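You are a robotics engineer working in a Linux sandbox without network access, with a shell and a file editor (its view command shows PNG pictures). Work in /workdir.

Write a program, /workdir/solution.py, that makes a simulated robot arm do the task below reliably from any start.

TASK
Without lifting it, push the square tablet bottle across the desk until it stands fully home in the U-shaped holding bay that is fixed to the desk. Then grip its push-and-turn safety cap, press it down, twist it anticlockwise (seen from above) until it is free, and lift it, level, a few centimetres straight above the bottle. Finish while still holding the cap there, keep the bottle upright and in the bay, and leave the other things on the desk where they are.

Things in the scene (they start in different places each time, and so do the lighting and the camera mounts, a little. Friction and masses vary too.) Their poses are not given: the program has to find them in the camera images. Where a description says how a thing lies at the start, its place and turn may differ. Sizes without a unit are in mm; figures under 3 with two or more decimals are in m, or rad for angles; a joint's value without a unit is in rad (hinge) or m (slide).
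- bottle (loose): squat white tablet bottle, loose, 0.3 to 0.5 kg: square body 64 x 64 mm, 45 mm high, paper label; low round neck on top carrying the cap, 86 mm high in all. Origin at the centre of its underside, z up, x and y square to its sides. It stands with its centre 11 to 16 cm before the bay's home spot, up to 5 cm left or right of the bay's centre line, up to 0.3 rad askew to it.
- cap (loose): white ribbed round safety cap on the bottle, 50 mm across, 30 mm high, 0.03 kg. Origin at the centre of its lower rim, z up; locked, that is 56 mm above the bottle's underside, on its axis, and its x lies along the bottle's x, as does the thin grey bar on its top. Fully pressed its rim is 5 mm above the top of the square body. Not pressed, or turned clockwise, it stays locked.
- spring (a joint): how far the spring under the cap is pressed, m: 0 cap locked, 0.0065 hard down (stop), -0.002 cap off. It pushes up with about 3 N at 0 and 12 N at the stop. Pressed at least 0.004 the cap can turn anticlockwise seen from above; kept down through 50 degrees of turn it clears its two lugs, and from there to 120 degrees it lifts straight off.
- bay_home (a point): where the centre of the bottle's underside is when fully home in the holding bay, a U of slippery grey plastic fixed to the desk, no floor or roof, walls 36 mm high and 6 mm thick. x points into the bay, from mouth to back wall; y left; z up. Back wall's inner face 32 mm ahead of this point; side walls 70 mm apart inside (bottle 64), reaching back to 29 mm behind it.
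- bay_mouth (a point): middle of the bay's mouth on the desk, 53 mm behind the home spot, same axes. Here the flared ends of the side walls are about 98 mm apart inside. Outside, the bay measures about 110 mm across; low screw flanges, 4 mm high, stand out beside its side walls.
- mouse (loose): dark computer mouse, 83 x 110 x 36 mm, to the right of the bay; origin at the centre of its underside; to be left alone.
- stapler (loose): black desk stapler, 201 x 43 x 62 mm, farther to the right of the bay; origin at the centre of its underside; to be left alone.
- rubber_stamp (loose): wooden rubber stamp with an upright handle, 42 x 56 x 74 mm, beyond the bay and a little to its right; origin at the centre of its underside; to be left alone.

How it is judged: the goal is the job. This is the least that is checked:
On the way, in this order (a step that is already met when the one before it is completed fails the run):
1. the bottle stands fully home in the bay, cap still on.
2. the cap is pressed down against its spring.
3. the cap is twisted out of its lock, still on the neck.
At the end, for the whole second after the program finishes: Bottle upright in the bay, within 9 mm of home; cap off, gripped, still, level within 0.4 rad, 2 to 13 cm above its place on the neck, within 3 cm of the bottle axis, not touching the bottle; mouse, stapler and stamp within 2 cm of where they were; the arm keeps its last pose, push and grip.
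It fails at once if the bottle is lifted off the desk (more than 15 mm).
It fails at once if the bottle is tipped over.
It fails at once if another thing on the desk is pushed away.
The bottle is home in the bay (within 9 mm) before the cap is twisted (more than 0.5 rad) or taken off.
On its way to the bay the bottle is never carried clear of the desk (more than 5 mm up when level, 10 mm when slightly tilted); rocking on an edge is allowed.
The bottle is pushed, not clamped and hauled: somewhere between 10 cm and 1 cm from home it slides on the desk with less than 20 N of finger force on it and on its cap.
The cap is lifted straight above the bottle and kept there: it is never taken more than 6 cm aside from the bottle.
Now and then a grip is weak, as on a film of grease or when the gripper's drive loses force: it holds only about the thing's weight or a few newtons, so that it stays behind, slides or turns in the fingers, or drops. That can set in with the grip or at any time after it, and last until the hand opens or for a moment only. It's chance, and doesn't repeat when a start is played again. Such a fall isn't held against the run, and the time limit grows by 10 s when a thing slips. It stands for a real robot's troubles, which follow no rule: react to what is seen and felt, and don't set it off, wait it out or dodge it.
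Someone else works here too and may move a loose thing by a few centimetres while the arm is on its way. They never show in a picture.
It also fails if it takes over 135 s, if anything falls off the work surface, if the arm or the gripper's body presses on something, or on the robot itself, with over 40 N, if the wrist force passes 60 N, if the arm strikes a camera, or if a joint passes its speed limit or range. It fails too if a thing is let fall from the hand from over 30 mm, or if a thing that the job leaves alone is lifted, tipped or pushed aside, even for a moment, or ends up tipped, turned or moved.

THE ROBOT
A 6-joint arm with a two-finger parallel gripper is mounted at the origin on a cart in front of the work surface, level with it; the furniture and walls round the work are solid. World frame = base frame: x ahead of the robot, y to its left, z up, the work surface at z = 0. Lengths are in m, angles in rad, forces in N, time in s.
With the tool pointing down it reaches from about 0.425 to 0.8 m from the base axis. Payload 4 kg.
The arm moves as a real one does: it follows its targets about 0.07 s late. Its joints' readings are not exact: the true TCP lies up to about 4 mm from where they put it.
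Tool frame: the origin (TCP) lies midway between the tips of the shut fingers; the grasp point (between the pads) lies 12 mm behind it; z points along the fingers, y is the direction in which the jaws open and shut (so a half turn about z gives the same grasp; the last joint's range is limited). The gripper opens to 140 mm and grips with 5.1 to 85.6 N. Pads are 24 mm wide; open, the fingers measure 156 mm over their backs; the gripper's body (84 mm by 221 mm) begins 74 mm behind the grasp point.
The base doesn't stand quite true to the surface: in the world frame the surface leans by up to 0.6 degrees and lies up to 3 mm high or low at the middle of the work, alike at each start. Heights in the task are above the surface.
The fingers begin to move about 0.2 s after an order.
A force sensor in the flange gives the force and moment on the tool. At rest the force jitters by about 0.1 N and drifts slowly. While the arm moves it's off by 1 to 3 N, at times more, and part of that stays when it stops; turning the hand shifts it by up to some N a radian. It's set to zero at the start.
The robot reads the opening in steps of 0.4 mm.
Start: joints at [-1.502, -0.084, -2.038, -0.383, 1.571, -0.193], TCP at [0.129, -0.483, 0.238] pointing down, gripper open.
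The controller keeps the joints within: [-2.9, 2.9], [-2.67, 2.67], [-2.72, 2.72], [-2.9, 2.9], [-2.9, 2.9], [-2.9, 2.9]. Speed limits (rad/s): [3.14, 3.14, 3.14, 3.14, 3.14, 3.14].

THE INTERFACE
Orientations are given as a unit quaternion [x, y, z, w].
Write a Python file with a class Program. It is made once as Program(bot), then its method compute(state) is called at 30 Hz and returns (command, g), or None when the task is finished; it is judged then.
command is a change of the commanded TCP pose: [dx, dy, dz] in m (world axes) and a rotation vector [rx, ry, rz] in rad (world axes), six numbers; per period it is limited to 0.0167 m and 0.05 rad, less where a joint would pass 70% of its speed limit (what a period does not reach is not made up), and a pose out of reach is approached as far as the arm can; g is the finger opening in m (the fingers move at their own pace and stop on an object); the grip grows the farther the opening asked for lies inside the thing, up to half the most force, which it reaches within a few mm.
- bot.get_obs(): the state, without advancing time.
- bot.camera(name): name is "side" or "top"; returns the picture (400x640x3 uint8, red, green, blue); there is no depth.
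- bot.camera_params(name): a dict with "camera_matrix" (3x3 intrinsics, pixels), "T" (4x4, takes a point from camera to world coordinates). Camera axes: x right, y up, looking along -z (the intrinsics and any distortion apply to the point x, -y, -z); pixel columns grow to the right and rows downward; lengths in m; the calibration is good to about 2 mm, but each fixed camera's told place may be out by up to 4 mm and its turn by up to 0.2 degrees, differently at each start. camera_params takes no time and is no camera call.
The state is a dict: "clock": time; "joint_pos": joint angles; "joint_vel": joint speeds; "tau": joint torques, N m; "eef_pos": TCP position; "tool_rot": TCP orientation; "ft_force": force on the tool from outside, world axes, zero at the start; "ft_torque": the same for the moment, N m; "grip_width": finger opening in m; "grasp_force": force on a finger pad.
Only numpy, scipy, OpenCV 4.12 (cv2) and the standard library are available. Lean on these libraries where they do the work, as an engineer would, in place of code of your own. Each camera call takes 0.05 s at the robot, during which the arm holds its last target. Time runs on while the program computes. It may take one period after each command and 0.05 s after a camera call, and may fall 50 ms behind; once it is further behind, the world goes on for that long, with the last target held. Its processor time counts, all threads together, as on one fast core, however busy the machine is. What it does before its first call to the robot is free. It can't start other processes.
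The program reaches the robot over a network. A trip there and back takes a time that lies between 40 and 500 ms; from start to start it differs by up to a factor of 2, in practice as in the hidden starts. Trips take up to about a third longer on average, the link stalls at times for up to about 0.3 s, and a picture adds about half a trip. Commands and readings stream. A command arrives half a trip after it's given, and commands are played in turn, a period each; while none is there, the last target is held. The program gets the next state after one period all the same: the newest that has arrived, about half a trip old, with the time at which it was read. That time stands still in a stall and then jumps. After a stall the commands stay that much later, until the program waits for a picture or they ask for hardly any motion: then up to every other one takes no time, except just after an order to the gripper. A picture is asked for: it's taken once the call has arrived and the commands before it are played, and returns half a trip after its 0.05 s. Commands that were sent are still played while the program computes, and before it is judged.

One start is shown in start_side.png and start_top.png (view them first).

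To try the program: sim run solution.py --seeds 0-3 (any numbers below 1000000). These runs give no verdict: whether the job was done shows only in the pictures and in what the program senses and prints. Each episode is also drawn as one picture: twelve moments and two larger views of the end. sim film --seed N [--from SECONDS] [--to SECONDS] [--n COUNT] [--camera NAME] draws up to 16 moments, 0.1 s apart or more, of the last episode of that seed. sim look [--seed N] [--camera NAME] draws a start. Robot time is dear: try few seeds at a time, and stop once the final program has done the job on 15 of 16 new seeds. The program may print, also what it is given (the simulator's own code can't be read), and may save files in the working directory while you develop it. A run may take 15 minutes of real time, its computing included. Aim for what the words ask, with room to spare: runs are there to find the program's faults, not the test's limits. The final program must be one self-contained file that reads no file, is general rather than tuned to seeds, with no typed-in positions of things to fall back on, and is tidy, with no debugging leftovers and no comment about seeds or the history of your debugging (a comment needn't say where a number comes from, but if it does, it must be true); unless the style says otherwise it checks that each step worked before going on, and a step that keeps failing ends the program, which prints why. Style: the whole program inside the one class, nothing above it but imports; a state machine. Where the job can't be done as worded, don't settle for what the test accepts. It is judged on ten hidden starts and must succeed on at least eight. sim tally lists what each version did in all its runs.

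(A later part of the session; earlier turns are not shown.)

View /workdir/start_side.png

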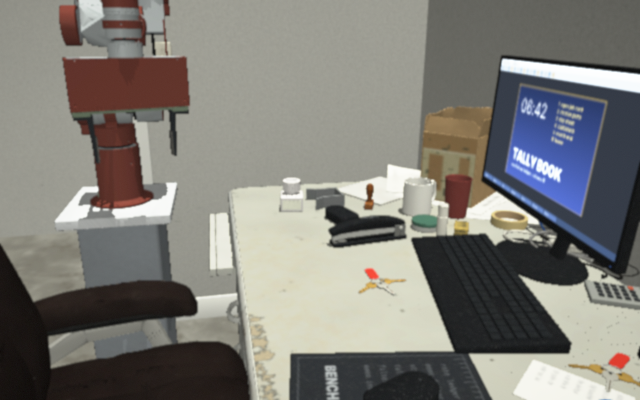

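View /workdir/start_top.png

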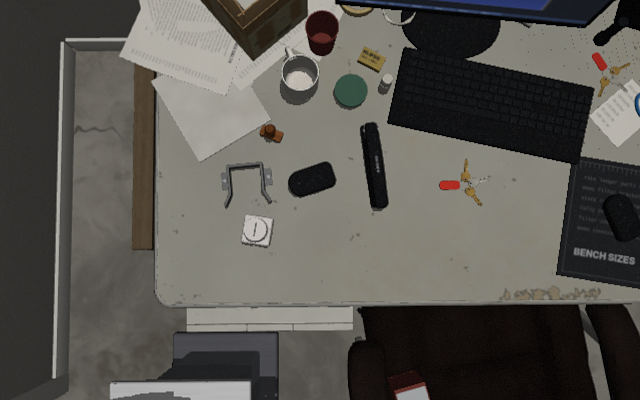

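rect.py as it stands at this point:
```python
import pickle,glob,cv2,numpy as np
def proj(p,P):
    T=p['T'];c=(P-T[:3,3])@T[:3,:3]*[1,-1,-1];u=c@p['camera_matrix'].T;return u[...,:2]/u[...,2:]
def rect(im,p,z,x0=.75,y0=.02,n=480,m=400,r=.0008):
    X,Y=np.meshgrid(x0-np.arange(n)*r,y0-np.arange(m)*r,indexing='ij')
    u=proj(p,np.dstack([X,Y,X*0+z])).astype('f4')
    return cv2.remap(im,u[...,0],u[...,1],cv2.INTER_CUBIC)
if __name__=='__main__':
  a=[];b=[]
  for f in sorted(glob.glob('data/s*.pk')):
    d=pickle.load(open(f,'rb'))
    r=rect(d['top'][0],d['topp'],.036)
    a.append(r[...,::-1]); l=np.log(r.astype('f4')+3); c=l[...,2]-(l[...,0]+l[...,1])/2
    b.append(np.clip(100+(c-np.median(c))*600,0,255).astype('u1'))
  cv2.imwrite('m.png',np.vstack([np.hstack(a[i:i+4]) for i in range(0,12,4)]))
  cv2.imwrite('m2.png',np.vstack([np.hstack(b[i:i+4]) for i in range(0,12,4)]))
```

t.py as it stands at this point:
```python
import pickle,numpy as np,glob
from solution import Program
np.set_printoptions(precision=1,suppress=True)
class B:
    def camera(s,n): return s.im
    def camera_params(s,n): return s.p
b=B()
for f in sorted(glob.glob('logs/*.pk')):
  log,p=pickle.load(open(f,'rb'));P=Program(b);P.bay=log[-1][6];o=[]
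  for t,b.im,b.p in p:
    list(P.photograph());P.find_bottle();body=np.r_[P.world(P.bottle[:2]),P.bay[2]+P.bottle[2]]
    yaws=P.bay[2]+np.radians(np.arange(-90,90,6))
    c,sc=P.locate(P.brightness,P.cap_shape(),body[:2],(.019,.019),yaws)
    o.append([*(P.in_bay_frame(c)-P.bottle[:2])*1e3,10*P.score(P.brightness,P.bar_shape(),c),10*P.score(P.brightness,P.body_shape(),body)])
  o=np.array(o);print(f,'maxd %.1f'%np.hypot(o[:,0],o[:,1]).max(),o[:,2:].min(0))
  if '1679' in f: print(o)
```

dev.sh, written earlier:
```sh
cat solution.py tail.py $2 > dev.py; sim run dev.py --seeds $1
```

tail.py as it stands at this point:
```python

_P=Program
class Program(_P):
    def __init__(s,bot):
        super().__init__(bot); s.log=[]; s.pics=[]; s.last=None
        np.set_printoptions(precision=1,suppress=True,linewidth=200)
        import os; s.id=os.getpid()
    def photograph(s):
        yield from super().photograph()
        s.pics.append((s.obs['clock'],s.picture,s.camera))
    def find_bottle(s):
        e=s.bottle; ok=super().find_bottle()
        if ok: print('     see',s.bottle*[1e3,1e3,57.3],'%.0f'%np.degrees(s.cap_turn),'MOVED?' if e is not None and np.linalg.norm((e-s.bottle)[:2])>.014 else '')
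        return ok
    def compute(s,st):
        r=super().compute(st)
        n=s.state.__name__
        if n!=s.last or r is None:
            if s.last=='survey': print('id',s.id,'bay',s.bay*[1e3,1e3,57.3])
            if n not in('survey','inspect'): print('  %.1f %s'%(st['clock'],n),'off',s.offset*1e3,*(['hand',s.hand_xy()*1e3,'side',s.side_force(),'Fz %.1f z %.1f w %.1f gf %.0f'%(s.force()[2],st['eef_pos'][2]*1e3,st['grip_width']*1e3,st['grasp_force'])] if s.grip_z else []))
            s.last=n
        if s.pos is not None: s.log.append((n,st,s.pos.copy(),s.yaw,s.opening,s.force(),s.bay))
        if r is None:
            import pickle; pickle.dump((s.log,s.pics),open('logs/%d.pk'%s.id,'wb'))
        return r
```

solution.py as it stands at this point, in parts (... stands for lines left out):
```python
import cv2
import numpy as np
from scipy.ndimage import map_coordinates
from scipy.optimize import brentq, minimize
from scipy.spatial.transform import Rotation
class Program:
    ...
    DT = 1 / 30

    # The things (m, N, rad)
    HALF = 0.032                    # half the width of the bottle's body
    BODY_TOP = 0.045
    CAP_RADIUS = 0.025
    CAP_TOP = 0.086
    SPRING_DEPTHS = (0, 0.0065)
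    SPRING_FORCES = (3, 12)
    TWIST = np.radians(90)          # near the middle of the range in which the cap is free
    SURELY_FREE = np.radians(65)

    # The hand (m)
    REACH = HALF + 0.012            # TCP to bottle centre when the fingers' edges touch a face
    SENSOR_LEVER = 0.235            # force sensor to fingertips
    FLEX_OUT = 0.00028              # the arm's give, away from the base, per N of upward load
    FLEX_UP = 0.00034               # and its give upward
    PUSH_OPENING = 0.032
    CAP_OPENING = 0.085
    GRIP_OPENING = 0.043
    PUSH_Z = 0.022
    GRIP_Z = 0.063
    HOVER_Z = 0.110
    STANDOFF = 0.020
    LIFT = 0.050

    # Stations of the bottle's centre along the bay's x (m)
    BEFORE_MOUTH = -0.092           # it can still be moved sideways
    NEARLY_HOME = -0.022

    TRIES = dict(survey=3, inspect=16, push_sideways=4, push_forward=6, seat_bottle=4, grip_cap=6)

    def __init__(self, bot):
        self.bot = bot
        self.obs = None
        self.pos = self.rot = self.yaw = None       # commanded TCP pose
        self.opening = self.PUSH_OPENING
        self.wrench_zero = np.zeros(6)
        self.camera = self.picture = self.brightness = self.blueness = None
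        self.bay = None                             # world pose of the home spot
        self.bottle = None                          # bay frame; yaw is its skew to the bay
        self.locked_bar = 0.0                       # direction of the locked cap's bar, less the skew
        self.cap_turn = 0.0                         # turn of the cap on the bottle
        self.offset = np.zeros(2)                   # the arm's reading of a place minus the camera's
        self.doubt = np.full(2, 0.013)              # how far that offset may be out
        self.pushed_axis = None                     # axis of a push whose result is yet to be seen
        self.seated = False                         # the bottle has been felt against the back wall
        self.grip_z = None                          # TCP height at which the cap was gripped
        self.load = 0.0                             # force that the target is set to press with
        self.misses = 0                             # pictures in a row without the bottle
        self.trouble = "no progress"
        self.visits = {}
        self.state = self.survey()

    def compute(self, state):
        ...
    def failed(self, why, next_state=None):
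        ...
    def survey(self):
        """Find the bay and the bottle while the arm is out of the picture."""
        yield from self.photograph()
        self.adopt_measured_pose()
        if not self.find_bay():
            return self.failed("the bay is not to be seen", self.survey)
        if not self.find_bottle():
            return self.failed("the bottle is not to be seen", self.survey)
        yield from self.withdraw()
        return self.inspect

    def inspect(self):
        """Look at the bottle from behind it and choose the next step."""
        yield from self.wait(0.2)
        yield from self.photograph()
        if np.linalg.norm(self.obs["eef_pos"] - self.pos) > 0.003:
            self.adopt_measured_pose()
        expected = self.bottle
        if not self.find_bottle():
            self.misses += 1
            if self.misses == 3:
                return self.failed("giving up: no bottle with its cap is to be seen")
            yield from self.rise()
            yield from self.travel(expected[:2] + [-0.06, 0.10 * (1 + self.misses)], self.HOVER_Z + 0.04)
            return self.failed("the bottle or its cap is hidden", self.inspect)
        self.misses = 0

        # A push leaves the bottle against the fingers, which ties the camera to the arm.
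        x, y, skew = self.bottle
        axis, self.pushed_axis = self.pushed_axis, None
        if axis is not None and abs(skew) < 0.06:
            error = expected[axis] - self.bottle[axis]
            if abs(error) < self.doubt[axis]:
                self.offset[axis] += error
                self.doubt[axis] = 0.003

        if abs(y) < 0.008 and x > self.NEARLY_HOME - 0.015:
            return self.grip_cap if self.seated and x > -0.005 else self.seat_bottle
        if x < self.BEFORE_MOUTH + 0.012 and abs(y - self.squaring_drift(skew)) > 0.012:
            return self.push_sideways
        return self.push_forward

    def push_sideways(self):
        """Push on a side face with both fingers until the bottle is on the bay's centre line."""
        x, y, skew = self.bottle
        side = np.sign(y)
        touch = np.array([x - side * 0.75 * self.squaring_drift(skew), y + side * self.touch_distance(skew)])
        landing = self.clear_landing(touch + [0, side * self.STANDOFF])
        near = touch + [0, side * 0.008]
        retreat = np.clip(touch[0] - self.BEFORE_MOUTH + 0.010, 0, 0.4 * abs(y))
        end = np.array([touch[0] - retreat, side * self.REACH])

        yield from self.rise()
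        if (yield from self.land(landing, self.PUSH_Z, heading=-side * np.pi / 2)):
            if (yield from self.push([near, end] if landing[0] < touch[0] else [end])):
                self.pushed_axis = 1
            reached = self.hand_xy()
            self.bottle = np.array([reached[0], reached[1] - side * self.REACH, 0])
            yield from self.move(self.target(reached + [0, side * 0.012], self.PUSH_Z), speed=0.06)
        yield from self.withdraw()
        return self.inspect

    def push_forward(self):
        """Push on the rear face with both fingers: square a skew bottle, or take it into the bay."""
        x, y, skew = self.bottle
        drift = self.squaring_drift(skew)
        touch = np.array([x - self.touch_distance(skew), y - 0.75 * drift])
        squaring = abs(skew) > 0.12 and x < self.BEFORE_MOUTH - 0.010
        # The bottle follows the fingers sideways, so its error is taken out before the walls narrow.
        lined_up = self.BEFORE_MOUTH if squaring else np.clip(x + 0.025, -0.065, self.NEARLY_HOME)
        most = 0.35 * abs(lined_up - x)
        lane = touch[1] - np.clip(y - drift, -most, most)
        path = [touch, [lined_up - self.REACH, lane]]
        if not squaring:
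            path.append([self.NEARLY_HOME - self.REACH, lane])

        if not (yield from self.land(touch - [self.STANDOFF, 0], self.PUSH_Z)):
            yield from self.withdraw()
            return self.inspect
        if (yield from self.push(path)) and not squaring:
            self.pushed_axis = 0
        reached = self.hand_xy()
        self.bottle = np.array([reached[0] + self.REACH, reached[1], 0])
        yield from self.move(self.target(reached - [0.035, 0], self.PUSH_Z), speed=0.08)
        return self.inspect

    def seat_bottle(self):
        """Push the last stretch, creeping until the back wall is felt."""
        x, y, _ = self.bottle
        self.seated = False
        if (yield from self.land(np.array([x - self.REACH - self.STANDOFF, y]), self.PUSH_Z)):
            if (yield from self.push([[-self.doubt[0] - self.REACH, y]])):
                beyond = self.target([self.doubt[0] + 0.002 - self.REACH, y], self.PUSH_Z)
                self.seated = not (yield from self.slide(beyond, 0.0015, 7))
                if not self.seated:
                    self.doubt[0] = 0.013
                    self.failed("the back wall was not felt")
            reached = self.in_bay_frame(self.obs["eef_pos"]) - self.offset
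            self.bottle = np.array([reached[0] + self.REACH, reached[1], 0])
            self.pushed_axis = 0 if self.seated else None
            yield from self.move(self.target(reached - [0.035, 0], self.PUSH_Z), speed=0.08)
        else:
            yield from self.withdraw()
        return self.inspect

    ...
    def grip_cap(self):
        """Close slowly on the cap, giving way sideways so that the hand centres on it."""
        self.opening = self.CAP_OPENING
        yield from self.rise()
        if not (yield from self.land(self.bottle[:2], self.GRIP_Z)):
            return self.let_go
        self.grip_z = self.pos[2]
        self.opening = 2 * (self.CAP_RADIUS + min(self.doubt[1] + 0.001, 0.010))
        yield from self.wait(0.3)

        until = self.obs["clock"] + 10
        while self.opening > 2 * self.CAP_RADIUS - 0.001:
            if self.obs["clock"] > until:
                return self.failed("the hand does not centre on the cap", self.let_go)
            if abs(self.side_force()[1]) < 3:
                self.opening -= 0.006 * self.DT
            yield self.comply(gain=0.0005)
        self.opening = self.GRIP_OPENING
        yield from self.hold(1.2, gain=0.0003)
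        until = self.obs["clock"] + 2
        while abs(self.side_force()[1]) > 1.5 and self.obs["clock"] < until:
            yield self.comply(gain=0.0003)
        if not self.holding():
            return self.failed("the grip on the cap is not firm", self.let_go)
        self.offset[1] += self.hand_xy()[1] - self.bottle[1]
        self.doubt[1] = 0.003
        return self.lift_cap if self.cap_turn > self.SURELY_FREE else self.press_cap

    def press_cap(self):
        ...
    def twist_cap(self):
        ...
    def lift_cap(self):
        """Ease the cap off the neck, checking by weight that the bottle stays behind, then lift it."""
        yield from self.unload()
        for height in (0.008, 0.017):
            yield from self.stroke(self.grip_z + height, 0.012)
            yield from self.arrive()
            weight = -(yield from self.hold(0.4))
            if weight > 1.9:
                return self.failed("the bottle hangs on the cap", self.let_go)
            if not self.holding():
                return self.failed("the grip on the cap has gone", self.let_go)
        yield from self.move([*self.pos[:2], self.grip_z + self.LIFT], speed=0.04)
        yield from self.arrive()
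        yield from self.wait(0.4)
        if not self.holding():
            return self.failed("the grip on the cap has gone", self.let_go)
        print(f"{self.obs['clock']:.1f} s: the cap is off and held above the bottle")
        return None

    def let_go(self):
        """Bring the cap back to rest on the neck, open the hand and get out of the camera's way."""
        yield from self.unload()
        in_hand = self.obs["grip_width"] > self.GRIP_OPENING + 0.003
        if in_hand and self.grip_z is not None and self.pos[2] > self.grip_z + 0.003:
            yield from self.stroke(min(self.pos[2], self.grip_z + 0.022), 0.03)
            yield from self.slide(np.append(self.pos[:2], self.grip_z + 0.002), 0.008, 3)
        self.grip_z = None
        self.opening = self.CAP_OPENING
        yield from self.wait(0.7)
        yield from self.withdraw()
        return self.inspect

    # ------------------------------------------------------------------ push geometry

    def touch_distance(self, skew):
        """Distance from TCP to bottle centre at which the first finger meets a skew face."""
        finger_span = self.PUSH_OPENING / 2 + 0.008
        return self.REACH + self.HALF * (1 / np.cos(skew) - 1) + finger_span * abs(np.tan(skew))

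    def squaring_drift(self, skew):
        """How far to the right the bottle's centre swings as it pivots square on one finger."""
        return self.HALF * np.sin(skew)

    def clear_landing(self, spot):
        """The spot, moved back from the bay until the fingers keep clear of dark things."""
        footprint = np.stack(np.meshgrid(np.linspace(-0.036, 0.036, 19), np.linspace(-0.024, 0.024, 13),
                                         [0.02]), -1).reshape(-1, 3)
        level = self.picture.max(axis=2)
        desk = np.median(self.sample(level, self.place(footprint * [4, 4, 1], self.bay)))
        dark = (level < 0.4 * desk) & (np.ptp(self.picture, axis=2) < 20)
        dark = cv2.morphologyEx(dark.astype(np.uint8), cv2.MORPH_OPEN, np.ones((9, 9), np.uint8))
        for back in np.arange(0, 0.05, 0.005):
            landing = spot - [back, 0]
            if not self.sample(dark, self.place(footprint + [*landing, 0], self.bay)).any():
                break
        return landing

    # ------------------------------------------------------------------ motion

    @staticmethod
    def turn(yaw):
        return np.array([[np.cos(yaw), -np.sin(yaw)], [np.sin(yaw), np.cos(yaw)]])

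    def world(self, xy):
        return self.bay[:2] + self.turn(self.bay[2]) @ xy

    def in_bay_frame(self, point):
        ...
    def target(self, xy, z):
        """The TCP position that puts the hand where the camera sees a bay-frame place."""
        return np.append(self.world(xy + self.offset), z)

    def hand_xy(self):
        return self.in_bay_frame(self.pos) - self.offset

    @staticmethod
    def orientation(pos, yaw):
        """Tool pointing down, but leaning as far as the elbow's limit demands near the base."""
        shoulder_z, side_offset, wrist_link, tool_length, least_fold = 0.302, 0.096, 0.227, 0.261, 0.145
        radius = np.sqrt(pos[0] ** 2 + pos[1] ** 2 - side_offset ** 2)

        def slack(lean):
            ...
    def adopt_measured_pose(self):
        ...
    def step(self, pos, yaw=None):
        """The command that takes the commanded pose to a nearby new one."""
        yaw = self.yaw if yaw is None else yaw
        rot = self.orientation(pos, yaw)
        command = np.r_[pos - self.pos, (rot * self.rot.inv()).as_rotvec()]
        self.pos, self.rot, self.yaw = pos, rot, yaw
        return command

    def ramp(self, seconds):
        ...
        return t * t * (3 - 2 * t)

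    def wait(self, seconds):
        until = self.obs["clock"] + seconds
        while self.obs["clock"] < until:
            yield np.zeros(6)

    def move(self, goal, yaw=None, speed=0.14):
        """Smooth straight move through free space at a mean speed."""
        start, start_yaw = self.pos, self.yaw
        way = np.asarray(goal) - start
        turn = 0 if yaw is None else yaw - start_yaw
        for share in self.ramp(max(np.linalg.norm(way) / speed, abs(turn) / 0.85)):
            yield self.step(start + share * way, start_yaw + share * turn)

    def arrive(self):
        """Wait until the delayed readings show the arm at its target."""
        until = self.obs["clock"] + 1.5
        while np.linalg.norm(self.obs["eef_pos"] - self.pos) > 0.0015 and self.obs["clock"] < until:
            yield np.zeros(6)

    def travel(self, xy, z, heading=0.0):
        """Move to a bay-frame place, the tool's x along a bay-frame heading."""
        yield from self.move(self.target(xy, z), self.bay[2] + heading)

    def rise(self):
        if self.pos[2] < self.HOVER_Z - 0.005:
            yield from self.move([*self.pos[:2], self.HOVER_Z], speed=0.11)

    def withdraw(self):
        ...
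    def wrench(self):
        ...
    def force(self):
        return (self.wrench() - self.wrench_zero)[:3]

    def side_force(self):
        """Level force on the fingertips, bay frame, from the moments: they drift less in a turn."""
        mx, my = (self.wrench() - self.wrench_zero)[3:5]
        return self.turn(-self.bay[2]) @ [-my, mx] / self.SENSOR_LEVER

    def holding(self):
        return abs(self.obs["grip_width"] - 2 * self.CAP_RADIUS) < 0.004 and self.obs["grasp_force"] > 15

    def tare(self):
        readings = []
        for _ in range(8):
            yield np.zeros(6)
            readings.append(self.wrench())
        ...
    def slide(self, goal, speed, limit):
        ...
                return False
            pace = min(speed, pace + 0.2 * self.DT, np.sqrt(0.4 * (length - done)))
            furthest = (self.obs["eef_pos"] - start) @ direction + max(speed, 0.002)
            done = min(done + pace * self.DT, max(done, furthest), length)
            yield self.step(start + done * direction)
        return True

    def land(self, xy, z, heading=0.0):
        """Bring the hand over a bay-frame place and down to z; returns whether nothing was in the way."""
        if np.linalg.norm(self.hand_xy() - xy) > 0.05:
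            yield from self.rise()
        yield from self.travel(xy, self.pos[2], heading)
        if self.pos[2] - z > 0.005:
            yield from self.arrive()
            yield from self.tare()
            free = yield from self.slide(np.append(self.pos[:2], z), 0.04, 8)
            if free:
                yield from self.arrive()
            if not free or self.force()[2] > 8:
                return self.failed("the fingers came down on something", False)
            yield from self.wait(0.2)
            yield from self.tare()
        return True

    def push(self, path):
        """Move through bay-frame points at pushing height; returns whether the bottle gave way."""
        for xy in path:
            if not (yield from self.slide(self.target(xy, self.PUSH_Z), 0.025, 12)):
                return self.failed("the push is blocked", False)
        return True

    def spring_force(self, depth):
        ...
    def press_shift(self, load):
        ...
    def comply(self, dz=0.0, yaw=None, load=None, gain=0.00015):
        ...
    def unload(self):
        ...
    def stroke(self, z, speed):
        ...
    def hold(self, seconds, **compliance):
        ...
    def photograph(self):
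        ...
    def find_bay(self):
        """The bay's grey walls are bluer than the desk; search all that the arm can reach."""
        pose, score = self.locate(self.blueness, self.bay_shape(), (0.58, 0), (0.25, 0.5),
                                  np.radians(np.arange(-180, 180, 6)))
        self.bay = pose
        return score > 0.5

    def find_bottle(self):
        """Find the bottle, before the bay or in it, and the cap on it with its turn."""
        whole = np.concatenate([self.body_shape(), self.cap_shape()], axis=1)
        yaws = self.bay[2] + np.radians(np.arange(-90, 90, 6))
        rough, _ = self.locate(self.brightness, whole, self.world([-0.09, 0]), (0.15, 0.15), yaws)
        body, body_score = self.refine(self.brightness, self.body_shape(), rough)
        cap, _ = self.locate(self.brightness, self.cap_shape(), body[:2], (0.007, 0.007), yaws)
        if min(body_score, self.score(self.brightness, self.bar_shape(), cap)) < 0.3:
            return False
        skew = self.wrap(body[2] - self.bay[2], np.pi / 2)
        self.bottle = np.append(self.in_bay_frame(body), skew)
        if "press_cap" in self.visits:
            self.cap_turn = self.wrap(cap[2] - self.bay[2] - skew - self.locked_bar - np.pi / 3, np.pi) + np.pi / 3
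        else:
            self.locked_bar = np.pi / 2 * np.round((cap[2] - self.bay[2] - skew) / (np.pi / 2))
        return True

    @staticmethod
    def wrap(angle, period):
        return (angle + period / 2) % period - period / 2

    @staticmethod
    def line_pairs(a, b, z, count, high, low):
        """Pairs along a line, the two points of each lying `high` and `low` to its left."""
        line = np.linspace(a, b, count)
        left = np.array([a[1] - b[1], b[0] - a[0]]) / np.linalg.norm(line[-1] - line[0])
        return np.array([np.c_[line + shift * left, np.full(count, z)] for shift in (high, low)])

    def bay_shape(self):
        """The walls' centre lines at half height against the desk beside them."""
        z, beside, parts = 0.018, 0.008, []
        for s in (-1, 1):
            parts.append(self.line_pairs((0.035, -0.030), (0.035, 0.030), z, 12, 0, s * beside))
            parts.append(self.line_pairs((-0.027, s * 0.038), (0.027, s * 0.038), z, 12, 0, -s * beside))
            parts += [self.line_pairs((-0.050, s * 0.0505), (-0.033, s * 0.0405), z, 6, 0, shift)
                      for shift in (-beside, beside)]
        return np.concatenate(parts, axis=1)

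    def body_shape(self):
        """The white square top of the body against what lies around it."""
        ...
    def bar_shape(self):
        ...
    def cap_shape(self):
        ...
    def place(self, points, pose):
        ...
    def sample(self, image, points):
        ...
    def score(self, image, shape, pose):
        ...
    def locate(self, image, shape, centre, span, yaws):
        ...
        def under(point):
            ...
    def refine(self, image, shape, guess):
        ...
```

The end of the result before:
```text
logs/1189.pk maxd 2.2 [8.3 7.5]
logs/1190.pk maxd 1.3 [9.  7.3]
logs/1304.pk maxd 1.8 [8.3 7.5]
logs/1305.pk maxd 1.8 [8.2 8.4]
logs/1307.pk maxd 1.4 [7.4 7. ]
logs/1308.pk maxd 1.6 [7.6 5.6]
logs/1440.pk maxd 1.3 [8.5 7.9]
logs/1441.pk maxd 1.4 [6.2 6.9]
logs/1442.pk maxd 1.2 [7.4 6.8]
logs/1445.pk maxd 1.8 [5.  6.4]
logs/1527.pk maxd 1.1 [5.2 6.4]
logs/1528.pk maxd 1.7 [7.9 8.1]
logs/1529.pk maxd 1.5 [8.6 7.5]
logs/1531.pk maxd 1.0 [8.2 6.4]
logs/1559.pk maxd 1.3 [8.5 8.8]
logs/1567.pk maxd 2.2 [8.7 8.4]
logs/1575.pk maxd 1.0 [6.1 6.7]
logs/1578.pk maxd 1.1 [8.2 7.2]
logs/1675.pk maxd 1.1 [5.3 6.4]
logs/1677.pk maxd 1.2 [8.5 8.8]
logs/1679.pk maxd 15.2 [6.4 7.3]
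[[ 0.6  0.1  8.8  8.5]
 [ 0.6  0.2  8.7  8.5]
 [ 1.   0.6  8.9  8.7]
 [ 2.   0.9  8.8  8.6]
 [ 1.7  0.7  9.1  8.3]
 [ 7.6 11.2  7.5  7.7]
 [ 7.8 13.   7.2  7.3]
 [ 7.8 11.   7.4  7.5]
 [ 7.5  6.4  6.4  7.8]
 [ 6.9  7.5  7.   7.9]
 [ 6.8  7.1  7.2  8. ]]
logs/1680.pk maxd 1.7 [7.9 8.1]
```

```bash
cd /workdir; python3 - <<'E'
s=open('solution.py').read()
def rep(a,b):
    global s
    assert s.count(a)==1,(a,s.count(a)); s=s.replace(a,b)
rep('''        cap, _ = self.locate(self.brightness, self.cap_shape(), body[:2], (0.007, 0.007), yaws)
''','''        cap, _ = self.locate(self.brightness, self.cap_shape(), body[:2], (0.019, 0.019), yaws)
''')
rep('''        if "press_cap" in self.visits:
            self.cap_turn = self.wrap(cap[2] - self.bay[2] - skew - self.locked_bar - np.pi / 3, np.pi) + np.pi / 3
        else:
            self.locked_bar = np.pi / 2 * np.round((cap[2] - self.bay[2] - skew) / (np.pi / 2))
        return True
''','''        bar = cap[2] - self.bay[2] - skew
        if "twist_cap" not in self.visits:
            self.locked_bar = np.pi / 2 * np.round(bar / (np.pi / 2))
            return True
        self.cap_turn = self.wrap(bar - self.locked_bar - np.pi / 3, np.pi) + np.pi / 3
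        self.cap_lean = None
        if np.linalg.norm(cap[:2] - body[:2]) > 0.005:
            top, _ = self.refine(self.brightness, self.cap_shape() + [0, 0, self.COCKED_RISE], cap)
            self.cap_lean = self.in_bay_frame(top) - self.bottle[:2]
        return True
''')
rep('''        self.offset = np.zeros(2) ''','''        self.cap_lean = None                        # shift of the top of a cap that lies cocked
        self.offset = np.zeros(2) ''')
rep('''        self.opening = self.PUSH_OPENING
        self.wrench''','''        self.tilt = np.zeros(3)                     # and its tilt from upright, a rotation vector
        self.opening = self.PUSH_OPENING
        self.wrench''')
rep('''    SPRING_DEPTHS =''','''    COCKED_RISE = 0.010             # a dropped cap may land cocked on the neck, about this much higher
    SPRING_DEPTHS =''')
rep('''        if not (yield from self.land(self.bottle[:2], self.GRIP_Z)):
            return self.let_go
''','''        if not (yield from self.land(*self.cap_grasp())):
            return self.let_go
''')
rep("if abs(self.side_force()[1]) < 3:","if np.linalg.norm(self.side_force()) < 3:")
rep('''        self.offset[1] += self.hand_xy()[1] - self.bottle[1]
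''','''        if self.cap_lean is not None:
            return self.lift_cap
        self.offset[1] += self.hand_xy()[1] - self.bottle[1]
''')
rep('''        in_hand = self.obs["grip_width"] > self.GRIP_OPENING + 0.003
        if in_hand and self.grip_z is not None and self.pos[2] > self.grip_z + 0.003:
            yield from self.stroke(min(self.pos[2], self.grip_z + 0.022), 0.03)
            yield from self.slide(np.append(self.pos[:2], self.grip_z + 0.002), 0.008, 3)
''','''        if self.grip_z is not None and self.pos[2] > self.grip_z + 0.003:
            yield from self.wait(0.4)
            until = self.obs["clock"] + 8
            while self.cap_in_hand() and self.force()[2] < 3 and self.obs["clock"] < until:
                height = self.pos[2] - self.grip_z
                if height < 0.002:
                    break
                yield self.comply(dz=-(0.02 if height > 0.03 else 0.008) * self.DT)
''')
rep('''    def holding(self):
        return abs(self.obs["grip_width"] - 2 * self.CAP_RADIUS) < 0.004 and self.obs["grasp_force"] > 15
''','''    def cap_in_hand(self):
        return self.obs["grip_width"] > self.GRIP_OPENING + 0.003

    def holding(self):
        """Whether the cap lies squarely and firmly between the pads."""
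        return abs(self.obs["grip_width"] - 2 * self.CAP_RADIUS) < 0.004 and self.obs["grasp_force"] > 20
''')
rep("------ push geometry","----------- geometry")
rep('''    def clear_landing''','''    def cap_grasp(self):
        """Place, height, heading and tilt of the grip; a cocked cap is gripped across its lean."""
        if self.cap_lean is None:
            return self.bottle[:2], self.GRIP_Z, 0.0, np.zeros(3)
        heading = np.arctan2(self.cap_lean[1], self.cap_lean[0])
        axis = np.append(self.turn(self.bay[2] + heading)[:, 1], 0)
        angle = min(np.linalg.norm(self.cap_lean) / 0.028, 0.45)
        return self.bottle[:2], self.GRIP_Z + self.COCKED_RISE, self.wrap(heading, np.pi), angle * axis

    def clear_landing''')
rep("rot = self.orientation(pos, yaw)","rot = Rotation.from_rotvec(self.tilt) * self.orientation(pos, yaw)")
a=s.index('    def move(self'); b=s.index('    def arrive')
s=s[:a]+'''    def move(self, goal, yaw=None, tilt=(0, 0, 0), speed=0.14):
        """Smooth straight move through free space at a mean speed; it ends upright unless told."""
        start, start_yaw, start_tilt = self.pos, self.yaw, self.tilt
        way, tip = np.asarray(goal) - start, tilt - start_tilt
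        turn = 0 if yaw is None else yaw - start_yaw
        for share in self.ramp(max(np.linalg.norm(way) / speed, abs(turn) / 0.85 + np.linalg.norm(tip) / 0.4)):
            self.tilt = start_tilt + share * tip
            yield self.step(start + share * way, start_yaw + share * turn)

'''+s[b:]
rep("def travel(self, xy, z, heading=0.0):","def travel(self, xy, z, heading=0.0, tilt=(0, 0, 0)):")
rep("self.bay[2] + heading)\n\n","self.bay[2] + heading, tilt)\n\n")
rep("def land(self, xy, z, heading=0.0):","def land(self, xy, z, heading=0.0, tilt=(0, 0, 0)):")
rep("self.travel(xy, self.pos[2], heading)","self.travel(xy, self.pos[2], heading, tilt)")
rep("self.HOVER_Z], speed=0.11)","self.HOVER_Z], tilt=self.tilt, speed=0.11)")
rep("HOVER_Z = 0.110","HOVER_Z = 0.120")
rep('''        self.seated = False
        if (yield from self.land(np.array([x - self.REACH''','''        self.seated = False
        self.opening = self.PUSH_OPENING
        if (yield from self.land(np.array([x - self.REACH''')
rep('''        if abs(y) < 0.008 and x > self.NEARLY_HOME - 0.015:
            return self.grip_cap if self.seated and x > -0.005 else self.seat_bottle
''','''        if self.seated and x > -0.005 and abs(y) < 0.008:
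            return self.grip_cap
        self.seated = False
        self.opening = self.PUSH_OPENING
        if x > self.NEARLY_HOME - 0.015 and abs(y) < 0.008:
            return self.seat_bottle
''')
rep('''        self.seated = False
        self.opening = self.PUSH_OPENING
        if (yield from self.land(np.array([x - self.REACH''','''        if (yield from self.land(np.array([x - self.REACH''')
open('solution.py','w').write(s)
E
sed -i "s/'%.0f'%np.degrees(s.cap_turn),/&'' if s.cap_lean is None else s.cap_lean*1e3,/" tail.py
cat > inj.py <<'E'

_Q=Program
class Program(_Q):
    fired=-9; count=0; armed=True
    def compute(s,st):
        r=super().compute(st)
        if r is None: return r
        n=s.state.__name__
        if n=='grip_cap': s.armed=True
        if n=='lift_cap' and s.armed and s.count<2 and s.pos[2]-s.grip_z>.046:
            s.armed=False;s.count+=1;s.fired=st['clock'];print('INJECT',s.fired)
        return (r[0],.052) if st['clock']<s.fired+.5 else r
E
sh dev.sh 14,3,4,10 inj.py | grep -v "push_\|seat_\|twist_\|press_"
```

```text
seed 14: ran (120.17 s, 0.74 s of it while the program computed)
  peaks (forces smoothed over 0.04 s; joint_speed as a share of its limit): {'wrist_N': 24.13, 'joint_speed': 0.4}
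  printed:
         see [-129.5    3.2    8. ] 0  
    id 1865 bay [546.6 -97.5  -5.9]
         see [-129.4    3.6    7.7] 0  
         see [-92.9   0.4   0.2] 0  
         see [-23.4   0.1  -0.9] 0  
         see [-1.5  0.4 -0.8] 0  
      25.3 grip_cap off [2.2 0. ]
      42.2 lift_cap off [ 2.2 -0.7] hand [-5.1  1.4] side [-1.   0.6] Fz 18.2 z 56.5 w 49.6 gf 43
    INJECT 46.65
    47.7 s: the grip on the cap has gone
      47.7 let_go off [ 2.2 -0.7] hand [-1.6  0.5] side [-0.  0.] Fz -0.0 z 113.4 w 51.8 gf 0
         see [-1.8  2.5 -0.1] 107 [6.5 9.6] 
      51.9 grip_cap off [ 2.2 -0.7]
      60.0 lift_cap off [ 2.2 -0.7] hand [-1.8  2.5] side [-1.2  0.6] Fz 0.8 z 72.8 w 50.0 gf 43
    INJECT 63.5583
    64.6 s: the grip on the cap has gone
      64.6 let_go off [ 2.2 -0.7] hand [-1.8  2.6] side [-1.2 -1.9] Fz -0.2 z 123.2 w 51.8 gf 0
         see [-4.4 -0.9 -0.6] 17 [  3.6 -16.6] 
      67.8 grip_cap off [ 2.2 -0.7]
    76.4 s: the grip on the cap is not firm
      76.4 let_go off [ 2.2 -0.7]
         see [-4.4 -0.9 -0.6] 23 [ 11.5 -14.1] 
      81.1 grip_cap off [ 2.2 -0.7]
    89.5 s: the grip on the cap is not firm
      89.5 let_go off [ 2.2 -0.7]
         see [-4.4 -0.8 -0.8] 24 [ 11.5 -14.3] 
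      93.7 grip_cap off [ 2.2 -0.7]
    101.8 s: the grip on the cap is not firm
      101.8 let_go off [ 2.2 -0.7]
         see [-4.4 -0.9 -0.7] 26 [ 11.5 -14.2] 
      106.0 grip_cap off [ 2.2 -0.7]
    114.2 s: the grip on the cap is not firm
      114.2 let_go off [ 2.2 -0.7]
         see [-4.4 -0.8 -0.7] 23 [  9.7 -15.1] 
    Giving up at grip_cap: the grip on the cap is not firm
seed 3: ran (63.12 s, 0.33 s of it while the program computed)
  peaks (forces smoothed over 0.04 s; joint_speed as a share of its limit): {'wrist_N': 18.52, 'joint_speed': 0.41}
  printed:
         see [-150.6   -8.3  -11.5] 0  
    id 1868 bay [ 593.2 -162.6  -22. ]
         see [-150.8   -8.3  -11.8] 0  
         see [-89.2   0.6  -0.2] 0  
         see [-19.9   0.8  -2.1] 0  
         see [-0.5  0.1 -0.6] 0  
      24.6 grip_cap off [-2.6  0. ]
      40.9 lift_cap off [-2.6  1.3] hand [-4.   0.2] side [ 1.9 -1. ] Fz 13.8 z 56.5 w 49.6 gf 43
    INJECT 45.1083
    46.0 s: the grip on the cap has gone
      46.0 let_go off [-2.6  1.3] hand [-0.4  0. ] side [-0.1 -0. ] Fz 0.0 z 113.3 w 51.8 gf 0
         see [-0.5 -2.3  0.8] 90  
      50.1 grip_cap off [-2.6  1.3]
      57.3 lift_cap off [-2.6  1.9] hand [-0.5 -2.3] side [0.2 1.5] Fz -0.6 z 63.0 w 52.9 gf 41
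    INJECT 60.575
    61.5 s: the cap is off and held above the bottle
      61.5 lift_cap off [-2.6  1.9] hand [-0.5 -2.3] side [-0.  0.] Fz -0.0 z 113.2 w 52.9 gf 38
seed 4: ran (78.78 s, 0.33 s of it while the program computed)
  peaks (forces smoothed over 0.04 s; joint_speed as a share of its limit): {'wrist_N': 24.74, 'joint_speed': 0.41}
  printed:
         see [-129.3  -14.5  -10.4] 0  
    id 1866 bay [ 533.4 -148.6  -22.2]
         see [-129.4  -14.4  -10.3] 0  
         see [-93.2  -1.1   0.1] 0  
         see [-23.3   0.3   0.2] 0  
         see [ 0.4 -0.   0.1] 0  
      25.9 grip_cap off [1.5 0. ]
      41.8 lift_cap off [1.5 0.2] hand [-3.4  0.4] side [0.3 0.9] Fz 17.0 z 56.4 w 49.6 gf 43
    INJECT 46.1417
    47.1 s: the grip on the cap has gone
      47.1 let_go off [1.5 0.2] hand [0.3 0.2] side [0.2 0.4] Fz 0.3 z 113.2 w 51.8 gf 0
         see [-0.4 -1.3  0. ] 86  
      51.2 grip_cap off [1.5 0.2]
      58.3 lift_cap off [1.5 0.6] hand [-0.4 -1.3] side [0.3 1.4] Fz 1.2 z 63.2 w 49.6 gf 43
    INJECT 61.7417
    62.7 s: the grip on the cap has gone
      62.7 let_go off [1.5 0.6] hand [-0.4 -1.3] side [ 0.  -0.1] Fz -0.2 z 113.2 w 51.8 gf 0
         see [-1.1 -2.4  0.5] 90  
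      65.7 grip_cap off [1.5 0.6]
      72.7 lift_cap off [1.5 0.6] hand [-1.1 -2.4] side [-0.   0.8] Fz 0.3 z 62.9 w 49.6 gf 43
    77.1 s: the cap is off and held above the bottle
      77.1 lift_cap off [1.5 0.6] hand [-1.1 -2.4] side [0.  0.1] Fz -0.9 z 113.2 w 49.6 gf 43
seed 10: ran (86.42 s, 0.4 s of it while the program computed)
  peaks (forces smoothed over 0.04 s; joint_speed as a share of its limit): {'wrist_N': 22.45, 'joint_speed': 0.41}
  printed:
         see [-134.   -38.4   11.5] 0  
    id 1869 bay [ 548.3 -159.3   -5.8]
         see [-134.   -38.4   11.6] 0  
         see [-128.2   -0.3   -0.2] 0  
         see [-21.2  -0.4  -0.9] 0  
         see [-0.8 -0.7  0.1] 0  
      32.5 grip_cap off [-1.4  0.3]
      46.1 lift_cap off [-1.4  0.4] hand [-4.2  1. ] side [-0.2  1.1] Fz 15.8 z 56.3 w 49.6 gf 43
    INJECT 50.3667
    51.2 s: the grip on the cap has gone
      51.2 let_go off [-1.4  0.4] hand [-0.9 -0.2] side [-0.2  0.1] Fz -0.9 z 113.1 w 51.8 gf 0
         see [-0.9 -0.4 -0.4] 95  
      55.2 grip_cap off [-1.4  0.4]
      62.2 lift_cap off [-1.4  0.7] hand [-0.9 -0.4] side [0.4 1.2] Fz 0.1 z 63.0 w 51.1 gf 42
    INJECT 65.4333
    66.3 s: the grip on the cap has gone
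      66.3 let_go off [-1.4  0.7] hand [-0.9 -0.3] side [ 0. -0.] Fz 0.1 z 113.2 w 52.2 gf 3
         see [-1.5 -1.4 -0.1] 94  
      73.8 grip_cap off [-1.4  0.7]
      80.6 lift_cap off [-1.4  0.7] hand [-1.5 -1.4] side [0.1 0.4] Fz -0.4 z 62.9 w 51.1 gf 42
    84.8 s: the cap is off and held above the bottle
      84.8 lift_cap off [-1.4  0.7] hand [-1.5 -1.4] side [-0. -0.] Fz -0.4 z 113.1 w 51.1 gf 42
seed 3 drawn, picture: /workdir/pics/film_39_3.png
seed 4 drawn, picture: /workdir/pics/film_39_4.png
seed 10 drawn, picture: /workdir/pics/film_39_10.png
seed 14 drawn, picture: /workdir/pics/film_39_14.png
4 run
```

```bash
cd /workdir; sim film --seed 14 --from 59.5 --to 67 --n 16 --camera side; python3 -c "
import cv2,glob,os,numpy as np,pickle
from rect import proj
f=max(glob.glob('pics/part*'),key=os.path.getmtime);im=cv2.imread(f)
h,w=im.shape[0]//4,im.shape[1]//4
A=np.vstack([np.hstack([cv2.resize(im[i*h+int(.33*h):i*h+int(.56*h),j*w+int(.40*w):j*w+int(.54*w)],(225,280),interpolation=cv2.INTER_CUBIC) for j in range(4)]) for i in range(4)]);A=np.hstack([A[:560],A[560:]])
log,p=pickle.load(open('logs/1865.pk','rb'));b=log[-1][6]
u=proj(p[0][2],np.r_[b[:2],.06]).astype(int)
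cv2.imwrite('m.png',np.vstack([A,np.hstack([cv2.resize(q[1][u[1]-30:u[1]+30,u[0]-30:u[0]+30,::-1],None,fx=6,fy=6,interpolation=cv2.INTER_CUBIC) for q in p[5:10]])]))
for l in log[::15]:
  if 72<l[1]['clock']<78: print(l[0],l[1]['grip_width'],l[1]['grasp_force'])"
```

View /workdir/m.png

```text
picture: /workdir/pics/part_2_14.png
grip_cap 0.085045 0.0
grip_cap 0.085045 0.0
grip_cap 0.085045 0.0
grip_cap 0.08467999999999999 0.0
grip_cap 0.057304999999999995 0.0
grip_cap 0.05402 0.0
grip_cap 0.0511 0.0
grip_cap 0.043434999999999994 9.604719792832839e-06
let_go 0.04307 0.002459235192873166
let_go 0.04307 0.0024453145761071937
let_go 0.085045 0.0
let_go 0.085045 0.0
```

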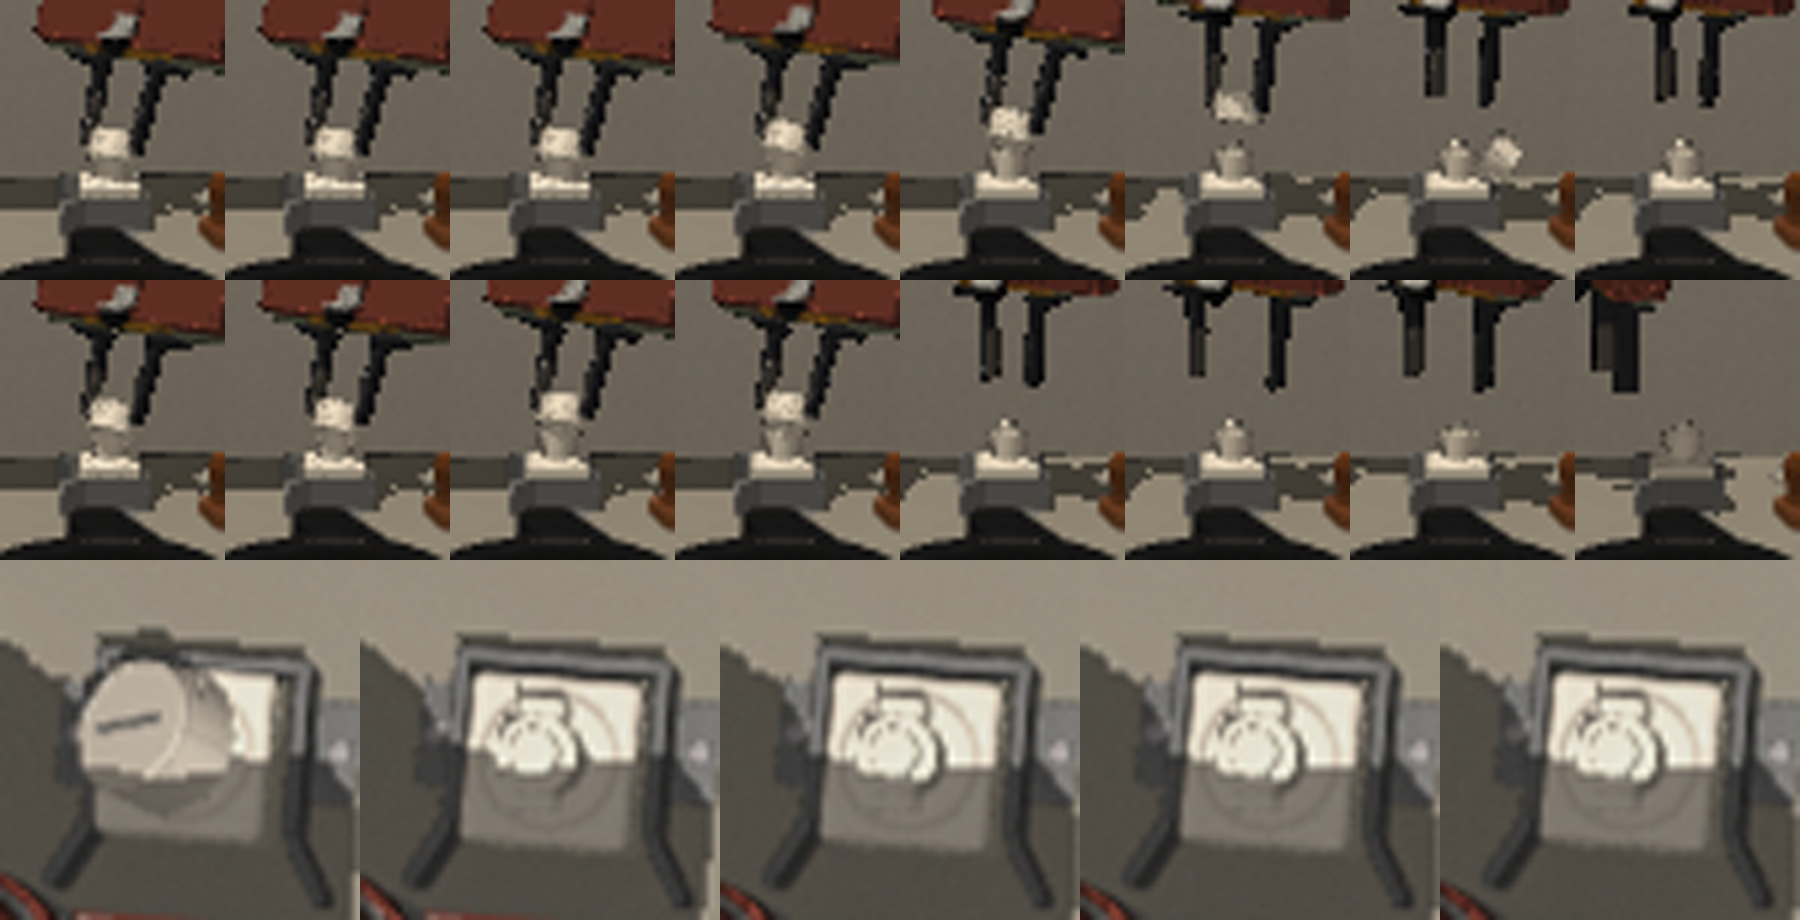

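```bash
cd /workdir; cat > t.py <<'E'
import pickle,numpy as np,glob
from solution import Program
np.set_printoptions(precision=2,suppress=True)
class B:
    def camera(s,n): return s.im
    def camera_params(s,n): return s.p
b=B()
for f in sorted(glob.glob('logs/*.pk')):
  log,p=pickle.load(open(f,'rb'));P=Program(b);P.bay=log[-1][6];o=[]
  for t,b.im,b.p in p:
    list(P.photograph());P.find_bottle();body=np.r_[P.world(P.bottle[:2]),P.bay[2]+P.bottle[2]]
    yaws=P.bay[2]+np.radians(np.arange(-90,90,6))
    c,sc=P.locate(P.brightness,P.cap_shape(),body[:2],(.019,.019),yaws)
    h,l=P.sample(P.brightness,P.place(P.bar_shape(),c));d=np.tanh(h-l).reshape(2,-1).min(0)
    o.append([P.score(P.brightness,P.bar_shape(),c),np.median(d),np.percentile(d,25)])
  o=np.array(o);print(f,o.min(0))
  if '1865' in f: print(o[5:])
E
python3 t.py
```

```text
logs/1189.pk [0.83 0.82 0.81]
logs/1190.pk [0.9  0.92 0.87]
logs/1304.pk [0.83 0.83 0.83]
logs/1305.pk [0.82 0.82 0.76]
logs/1307.pk [0.74 0.74 0.71]
logs/1308.pk [0.76 0.78 0.74]
logs/1440.pk [0.85 0.86 0.84]
logs/1441.pk [0.62 0.62 0.58]
logs/1442.pk [0.74 0.75 0.68]
logs/1445.pk [0.5  0.48 0.45]
logs/1527.pk [0.52 0.52 0.51]
logs/1528.pk [0.79 0.8  0.74]
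logs/1529.pk [0.86 0.86 0.85]
logs/1531.pk [0.82 0.84 0.75]
logs/1559.pk [0.85 0.88 0.84]
logs/1567.pk [0.87 0.88 0.84]
logs/1575.pk [0.61 0.61 0.57]
logs/1578.pk [0.82 0.81 0.76]
logs/1675.pk [0.53 0.53 0.51]
logs/1677.pk [0.85 0.88 0.83]
logs/1679.pk [0.64 0.81 0.6 ]
logs/1680.pk [0.79 0.8  0.74]
logs/1865.pk [0.7  0.73 0.55]
[[0.7  0.85 0.7 ]
 [0.71 0.73 0.55]
 [0.79 0.82 0.69]
 [0.78 0.83 0.69]
 [0.75 0.8  0.61]
 [0.79 0.83 0.69]]
logs/1866.pk [0.74 0.74 0.71]
logs/1868.pk [0.79 0.78 0.74]
logs/1869.pk [0.79 0.8  0.74]
```

```bash
cd /workdir; python3 - <<'E'
s=open('solution.py').read()
def rep(a,b):
    global s
    assert s.count(a)==1,(a,s.count(a)); s=s.replace(a,b)
a=s.index('    def find_bottle(self'); b=s.index('    @staticmethod\n    def wrap')
s=s[:a]+'''    def find_bottle(self):
        """Find the bottle, before the bay or in it, and once the cap has been twisted, how that lies."""
        whole = np.concatenate([self.body_shape(), self.cap_shape()], axis=1)
        yaws = self.bay[2] + np.radians(np.arange(-90, 90, 6))
        cap, _ = self.locate(self.brightness, whole, self.world([-0.09, 0]), (0.15, 0.15), yaws)
        body, body_score = self.refine(self.brightness, self.body_shape(), cap)
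        twisted = "twist_cap" in self.visits
        if twisted:
            cap, _ = self.locate(self.brightness, self.cap_shape(), body[:2], (0.019, 0.019), yaws)
        if min(body_score, self.score(self.brightness, self.bar_shape(), cap)) < 0.3:
            return False

        skew = self.wrap(body[2] - self.bay[2], np.pi / 2)
        self.bottle = np.append(self.in_bay_frame(body), skew)
        bar = cap[2] - self.bay[2] - skew
        if not twisted:
            self.locked_bar = np.pi / 2 * np.round(bar / (np.pi / 2))
            return True
        self.cap_turn = self.wrap(bar - self.locked_bar - np.pi / 3, np.pi) + np.pi / 3
        self.cap_lean = None
        if np.linalg.norm(cap[:2] - body[:2]) > 0.005:
            top, _ = self.refine(self.brightness, self.cap_shape() + [0, 0, self.COCKED_RISE], cap)
            self.cap_lean = self.in_bay_frame(top) - self.bottle[:2]
        return True

    def bottle_moved(self):
        """Whether a new picture shows the bottle somewhere else; the hand may well hide it."""
        planned = self.bottle
        yield from self.photograph()
        if self.find_bottle() and np.linalg.norm(self.bottle[:2] - planned[:2]) > 0.008:
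            return self.failed("the bottle has been moved", True)
        self.bottle = planned
        return False

'''+s[b:]
a=s.index('    def land(self'); b=s.index('    def push(self')
s=s[:a]+'''    def descend(self, z):
        """Lower the hand under guard and zero the sensor there; returns whether the way was free."""
        yield from self.arrive()
        yield from self.tare()
        free = yield from self.slide(np.append(self.pos[:2], z), 0.04, 8)
        if free:
            yield from self.arrive()
        if not free or self.force()[2] > 8:
            return self.failed("the fingers came down on something", False)
        yield from self.wait(0.2)
        yield from self.tare()
        return True

    def line_up(self, xy, heading=0.0):
        """Put the fingers at pushing height beside the bottle; returns whether the push can start."""
        if heading or np.linalg.norm(self.hand_xy() - xy) > 0.05:
            yield from self.rise()
        yield from self.travel(xy, self.pos[2], heading)
        if self.pos[2] < self.PUSH_Z + 0.005:
            return True
        if (yield from self.bottle_moved()) or not (yield from self.descend(self.PUSH_Z)):
            return False
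        return not (yield from self.bottle_moved())

'''+s[b:]
rep('''        yield from self.rise()
        if (yield from self.land(landing, self.PUSH_Z, heading=-side * np.pi / 2)):''','''        if (yield from self.line_up(landing, heading=-side * np.pi / 2)):''')
rep("self.land(touch - [self.STANDOFF, 0], self.PUSH_Z)","self.line_up(touch - [self.STANDOFF, 0])")
rep("self.land(np.array([x - self.REACH - self.STANDOFF, y]), self.PUSH_Z)","self.line_up(np.array([x - self.REACH - self.STANDOFF, y]))")
rep('''        yield from self.rise()
        if not (yield from self.land(*self.cap_grasp())):
''','''        xy, z, heading, tilt = self.cap_grasp()
        yield from self.rise()
        yield from self.travel(xy, self.HOVER_Z, heading, tilt)
        if not (yield from self.descend(z)):
''')
rep('''        if not self.holding():
            return self.failed("the grip on the cap is not firm"''','''        if not self.cap_in_hand():
            return self.failed("there is no cap on the neck", self.let_go)
        if not self.holding():
            return self.failed("the grip on the cap is not firm"''')
rep('''            yield from self.withdraw()
            return self.inspect
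        if (yield from self.push(path))''','''            yield from self.withdraw()
            return self.inspect
        if (yield from self.push(path))''')
rep("push_sideways=4, push_forward=6","push_sideways=5, push_forward=6")
open('solution.py','w').write(s)
E
sed -i "s/        if ok: print/        if not ok: print('     hidden')\n        if ok: print/" tail.py
cat > inj.py <<'E'

_Q=Program
class Program(_Q):
    k=0
    def find_bottle(s):
        ok=super().find_bottle(); s.k+=1
        if s.k<=2: s.bottle=s.bottle+[.02*(-1)**(s.id%2),.022*(-1)**(s.id//2%2),0]; print('FAKE',s.bottle*1e3)
        return ok
E
sh dev.sh 17-20 inj.py | grep -v "twist_\|press_\|drawn"
```

```text
seed 17: ran (56.32 s, 0.18 s of it while the program computed)
  peaks (forces smoothed over 0.04 s; joint_speed as a share of its limit): {'wrist_N': 16.73, 'joint_speed': 0.39}
  printed:
         see [-147.7  -12.     4.3] 0  
    FAKE [-167.7   10.    75.8]
    id 2005 bay [ 633.2 -250.1    9.8]
         see [-147.7  -11.9    4.3] 0  MOVED?
    FAKE [-167.7   10.1   75.6]
      3.6 push_forward off [0. 0.]
         see [-147.7  -11.9    4.3] 0  MOVED?
    4.5 s: the bottle has been moved
         see [-147.8  -12.     4.4] 0  
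      5.5 push_sideways off [0. 0.]
         hidden
         hidden
         see [-145.8   -0.2    0.4] 0  
      17.4 push_forward off [0.  0.2]
         see [-145.9   -0.2    0.5] 0  
         see [-145.8   -0.2    0.4] 0  
         see [-25.9  -1.    2.5] 0  
      29.6 seat_bottle off [3.9 0.2]
         see [-1.8 -0.5  1.3] 0  
      34.3 grip_cap off [3.5 0.2]
      49.4 lift_cap off [3.5 0.4] hand [-4.9  2.4] side [2.  0.6] Fz 14.8 z 56.4 w 49.6 gf 43
    54.7 s: the cap is off and held above the bottle
      54.7 lift_cap off [3.5 0.4] hand [-1.4 -0.3] side [-0.3  0.4] Fz -0.5 z 113.1 w 49.6 gf 43
seed 18: ran (50.93 s, 0.2 s of it while the program computed)
  peaks (forces smoothed over 0.04 s; joint_speed as a share of its limit): {'wrist_N': 24.66, 'joint_speed': 0.46}
  printed:
         see [-115.2    5.1    3. ] 0  
    FAKE [-135.2  -16.9   52. ]
    id 2007 bay [ 543.9 -100.2  -20.6]
         see [-115.7    5.4    2.2] 0  MOVED?
    FAKE [-135.7  -16.6   37.7]
      5.2 push_sideways off [0. 0.]
         see [-115.9    5.1    4.6] 0  MOVED?
    7.7 s: the bottle has been moved
         see [-115.7    5.3    2.5] 0  
      10.5 push_forward off [0. 0.]
         see [-115.7    5.3    2.6] 0  
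         see [-115.8    5.3    2.6] 0  
         see [-20.4   0.3   0.3] 0  
      22.2 seat_bottle off [-1.6  0. ]
         see [-0.5 -0.1  0.4] 0  
      28.0 grip_cap off [-1.8  0. ]
      43.8 lift_cap off [-1.8 -0.2] hand [-4.2 -0.2] side [-0.6  0.4] Fz 18.2 z 56.5 w 49.6 gf 43
    49.2 s: the cap is off and held above the bottle
      49.2 lift_cap off [-1.8 -0.2] hand [-0.7 -0.1] side [0.  0.1] Fz -0.1 z 113.4 w 49.6 gf 43
seed 19: ran (71.13 s, 0.2 s of it while the program computed)
  peaks (forces smoothed over 0.04 s; joint_speed as a share of its limit): {'wrist_N': 21.42, 'joint_speed': 0.44}
  printed:
         see [-142.6   18.5    1.8] 0  
    FAKE [-122.6   -3.5   31.9]
    id 2010 bay [589.2 -70.4 -17.8]
         see [-143.    18.5    1.3] 0  MOVED?
    FAKE [-123.    -3.5   23. ]
      5.2 push_forward off [0. 0.]
         see [-144.    18.7    1.1] 0  MOVED?
    6.1 s: the bottle has been moved
         see [-142.5   18.5    1.8] 0  
      7.3 push_sideways off [0. 0.]
         see [-142.6   18.5    1.8] 0  
         see [-142.6   18.5    1.8] 0  
         see [-143.4    2.4    0.5] 0  
      19.5 push_forward off [ 0.  -2.4]
         see [-143.4    2.5    0.3] 0  
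         see [-143.4    2.4    0.5] 0  
         see [-20.3   1.    1. ] 0  
      31.9 seat_bottle off [-1.7 -2.4]
         see [-0.2  0.9  0.3] 0  
      37.5 grip_cap off [-2.1 -2.4]
    46.8 s: the grip on the cap is not firm
      46.8 let_go off [-2.1 -2.4]
         see [-0.1  1.1  0.1] 0  
      49.6 grip_cap off [-2.1 -2.4]
      64.3 lift_cap off [-2.1 -4.1] hand [-3.6  1.4] side [-0.6  1.4] Fz 16.3 z 56.5 w 49.6 gf 43
    69.5 s: the cap is off and held above the bottle
      69.5 lift_cap off [-2.1 -4.1] hand [-0.1  1.6] side [-0.1  0.1] Fz -0.8 z 113.2 w 49.6 gf 43
seed 20: ran (75.24 s, 0.08 s of it while the program computed)
  peaks (forces smoothed over 0.04 s; joint_speed as a share of its limit): {'wrist_N': 25.37, 'joint_speed': 0.52}
  printed:
         see [-139.   -43.9   16.8] 0  
    FAKE [-119.   -21.9  292.5]
    id 2008 bay [ 527.6 -216.8    7.6]
         see [-139.1  -44.    16.8] 0  MOVED?
    FAKE [-119.1  -22.   292.7]
      3.9 push_sideways off [0. 0.]
         hidden
         see [-28.8 -74.1  -5.5] 0  MOVED?
    11.5 s: the bottle has been moved
         hidden
    16.8 s: the bottle or its cap is hidden
         see [-139.   -44.    16.8] 0  MOVED?
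      17.8 push_sideways off [0. 0.]
         see [-140.   -43.7   15.3] 0  
         hidden
         see [-128.5   -7.3    0.5] 0  
      33.3 push_forward off [0.  7.3]
         see [-128.5   -7.3    0.5] 0  
         see [-128.6   -8.1    1.4] 0  
         see [-21.9   0.4   2.6] 0  
      46.2 seat_bottle off [-0.1  7.3]
         see [0.  0.1 2. ] 0  
      53.6 grip_cap off [0.9 7.3]
      67.7 lift_cap off [0.9 7.3] hand [-3.   2.8] side [-0.8  0.7] Fz 19.0 z 56.6 w 49.6 gf 43
    73.4 s: the cap is off and held above the bottle
      73.4 lift_cap off [0.9 7.3] hand [-0.2  0.4] side [ 0.1 -0.1] Fz -0.8 z 113.3 w 49.6 gf 43
4 run
```

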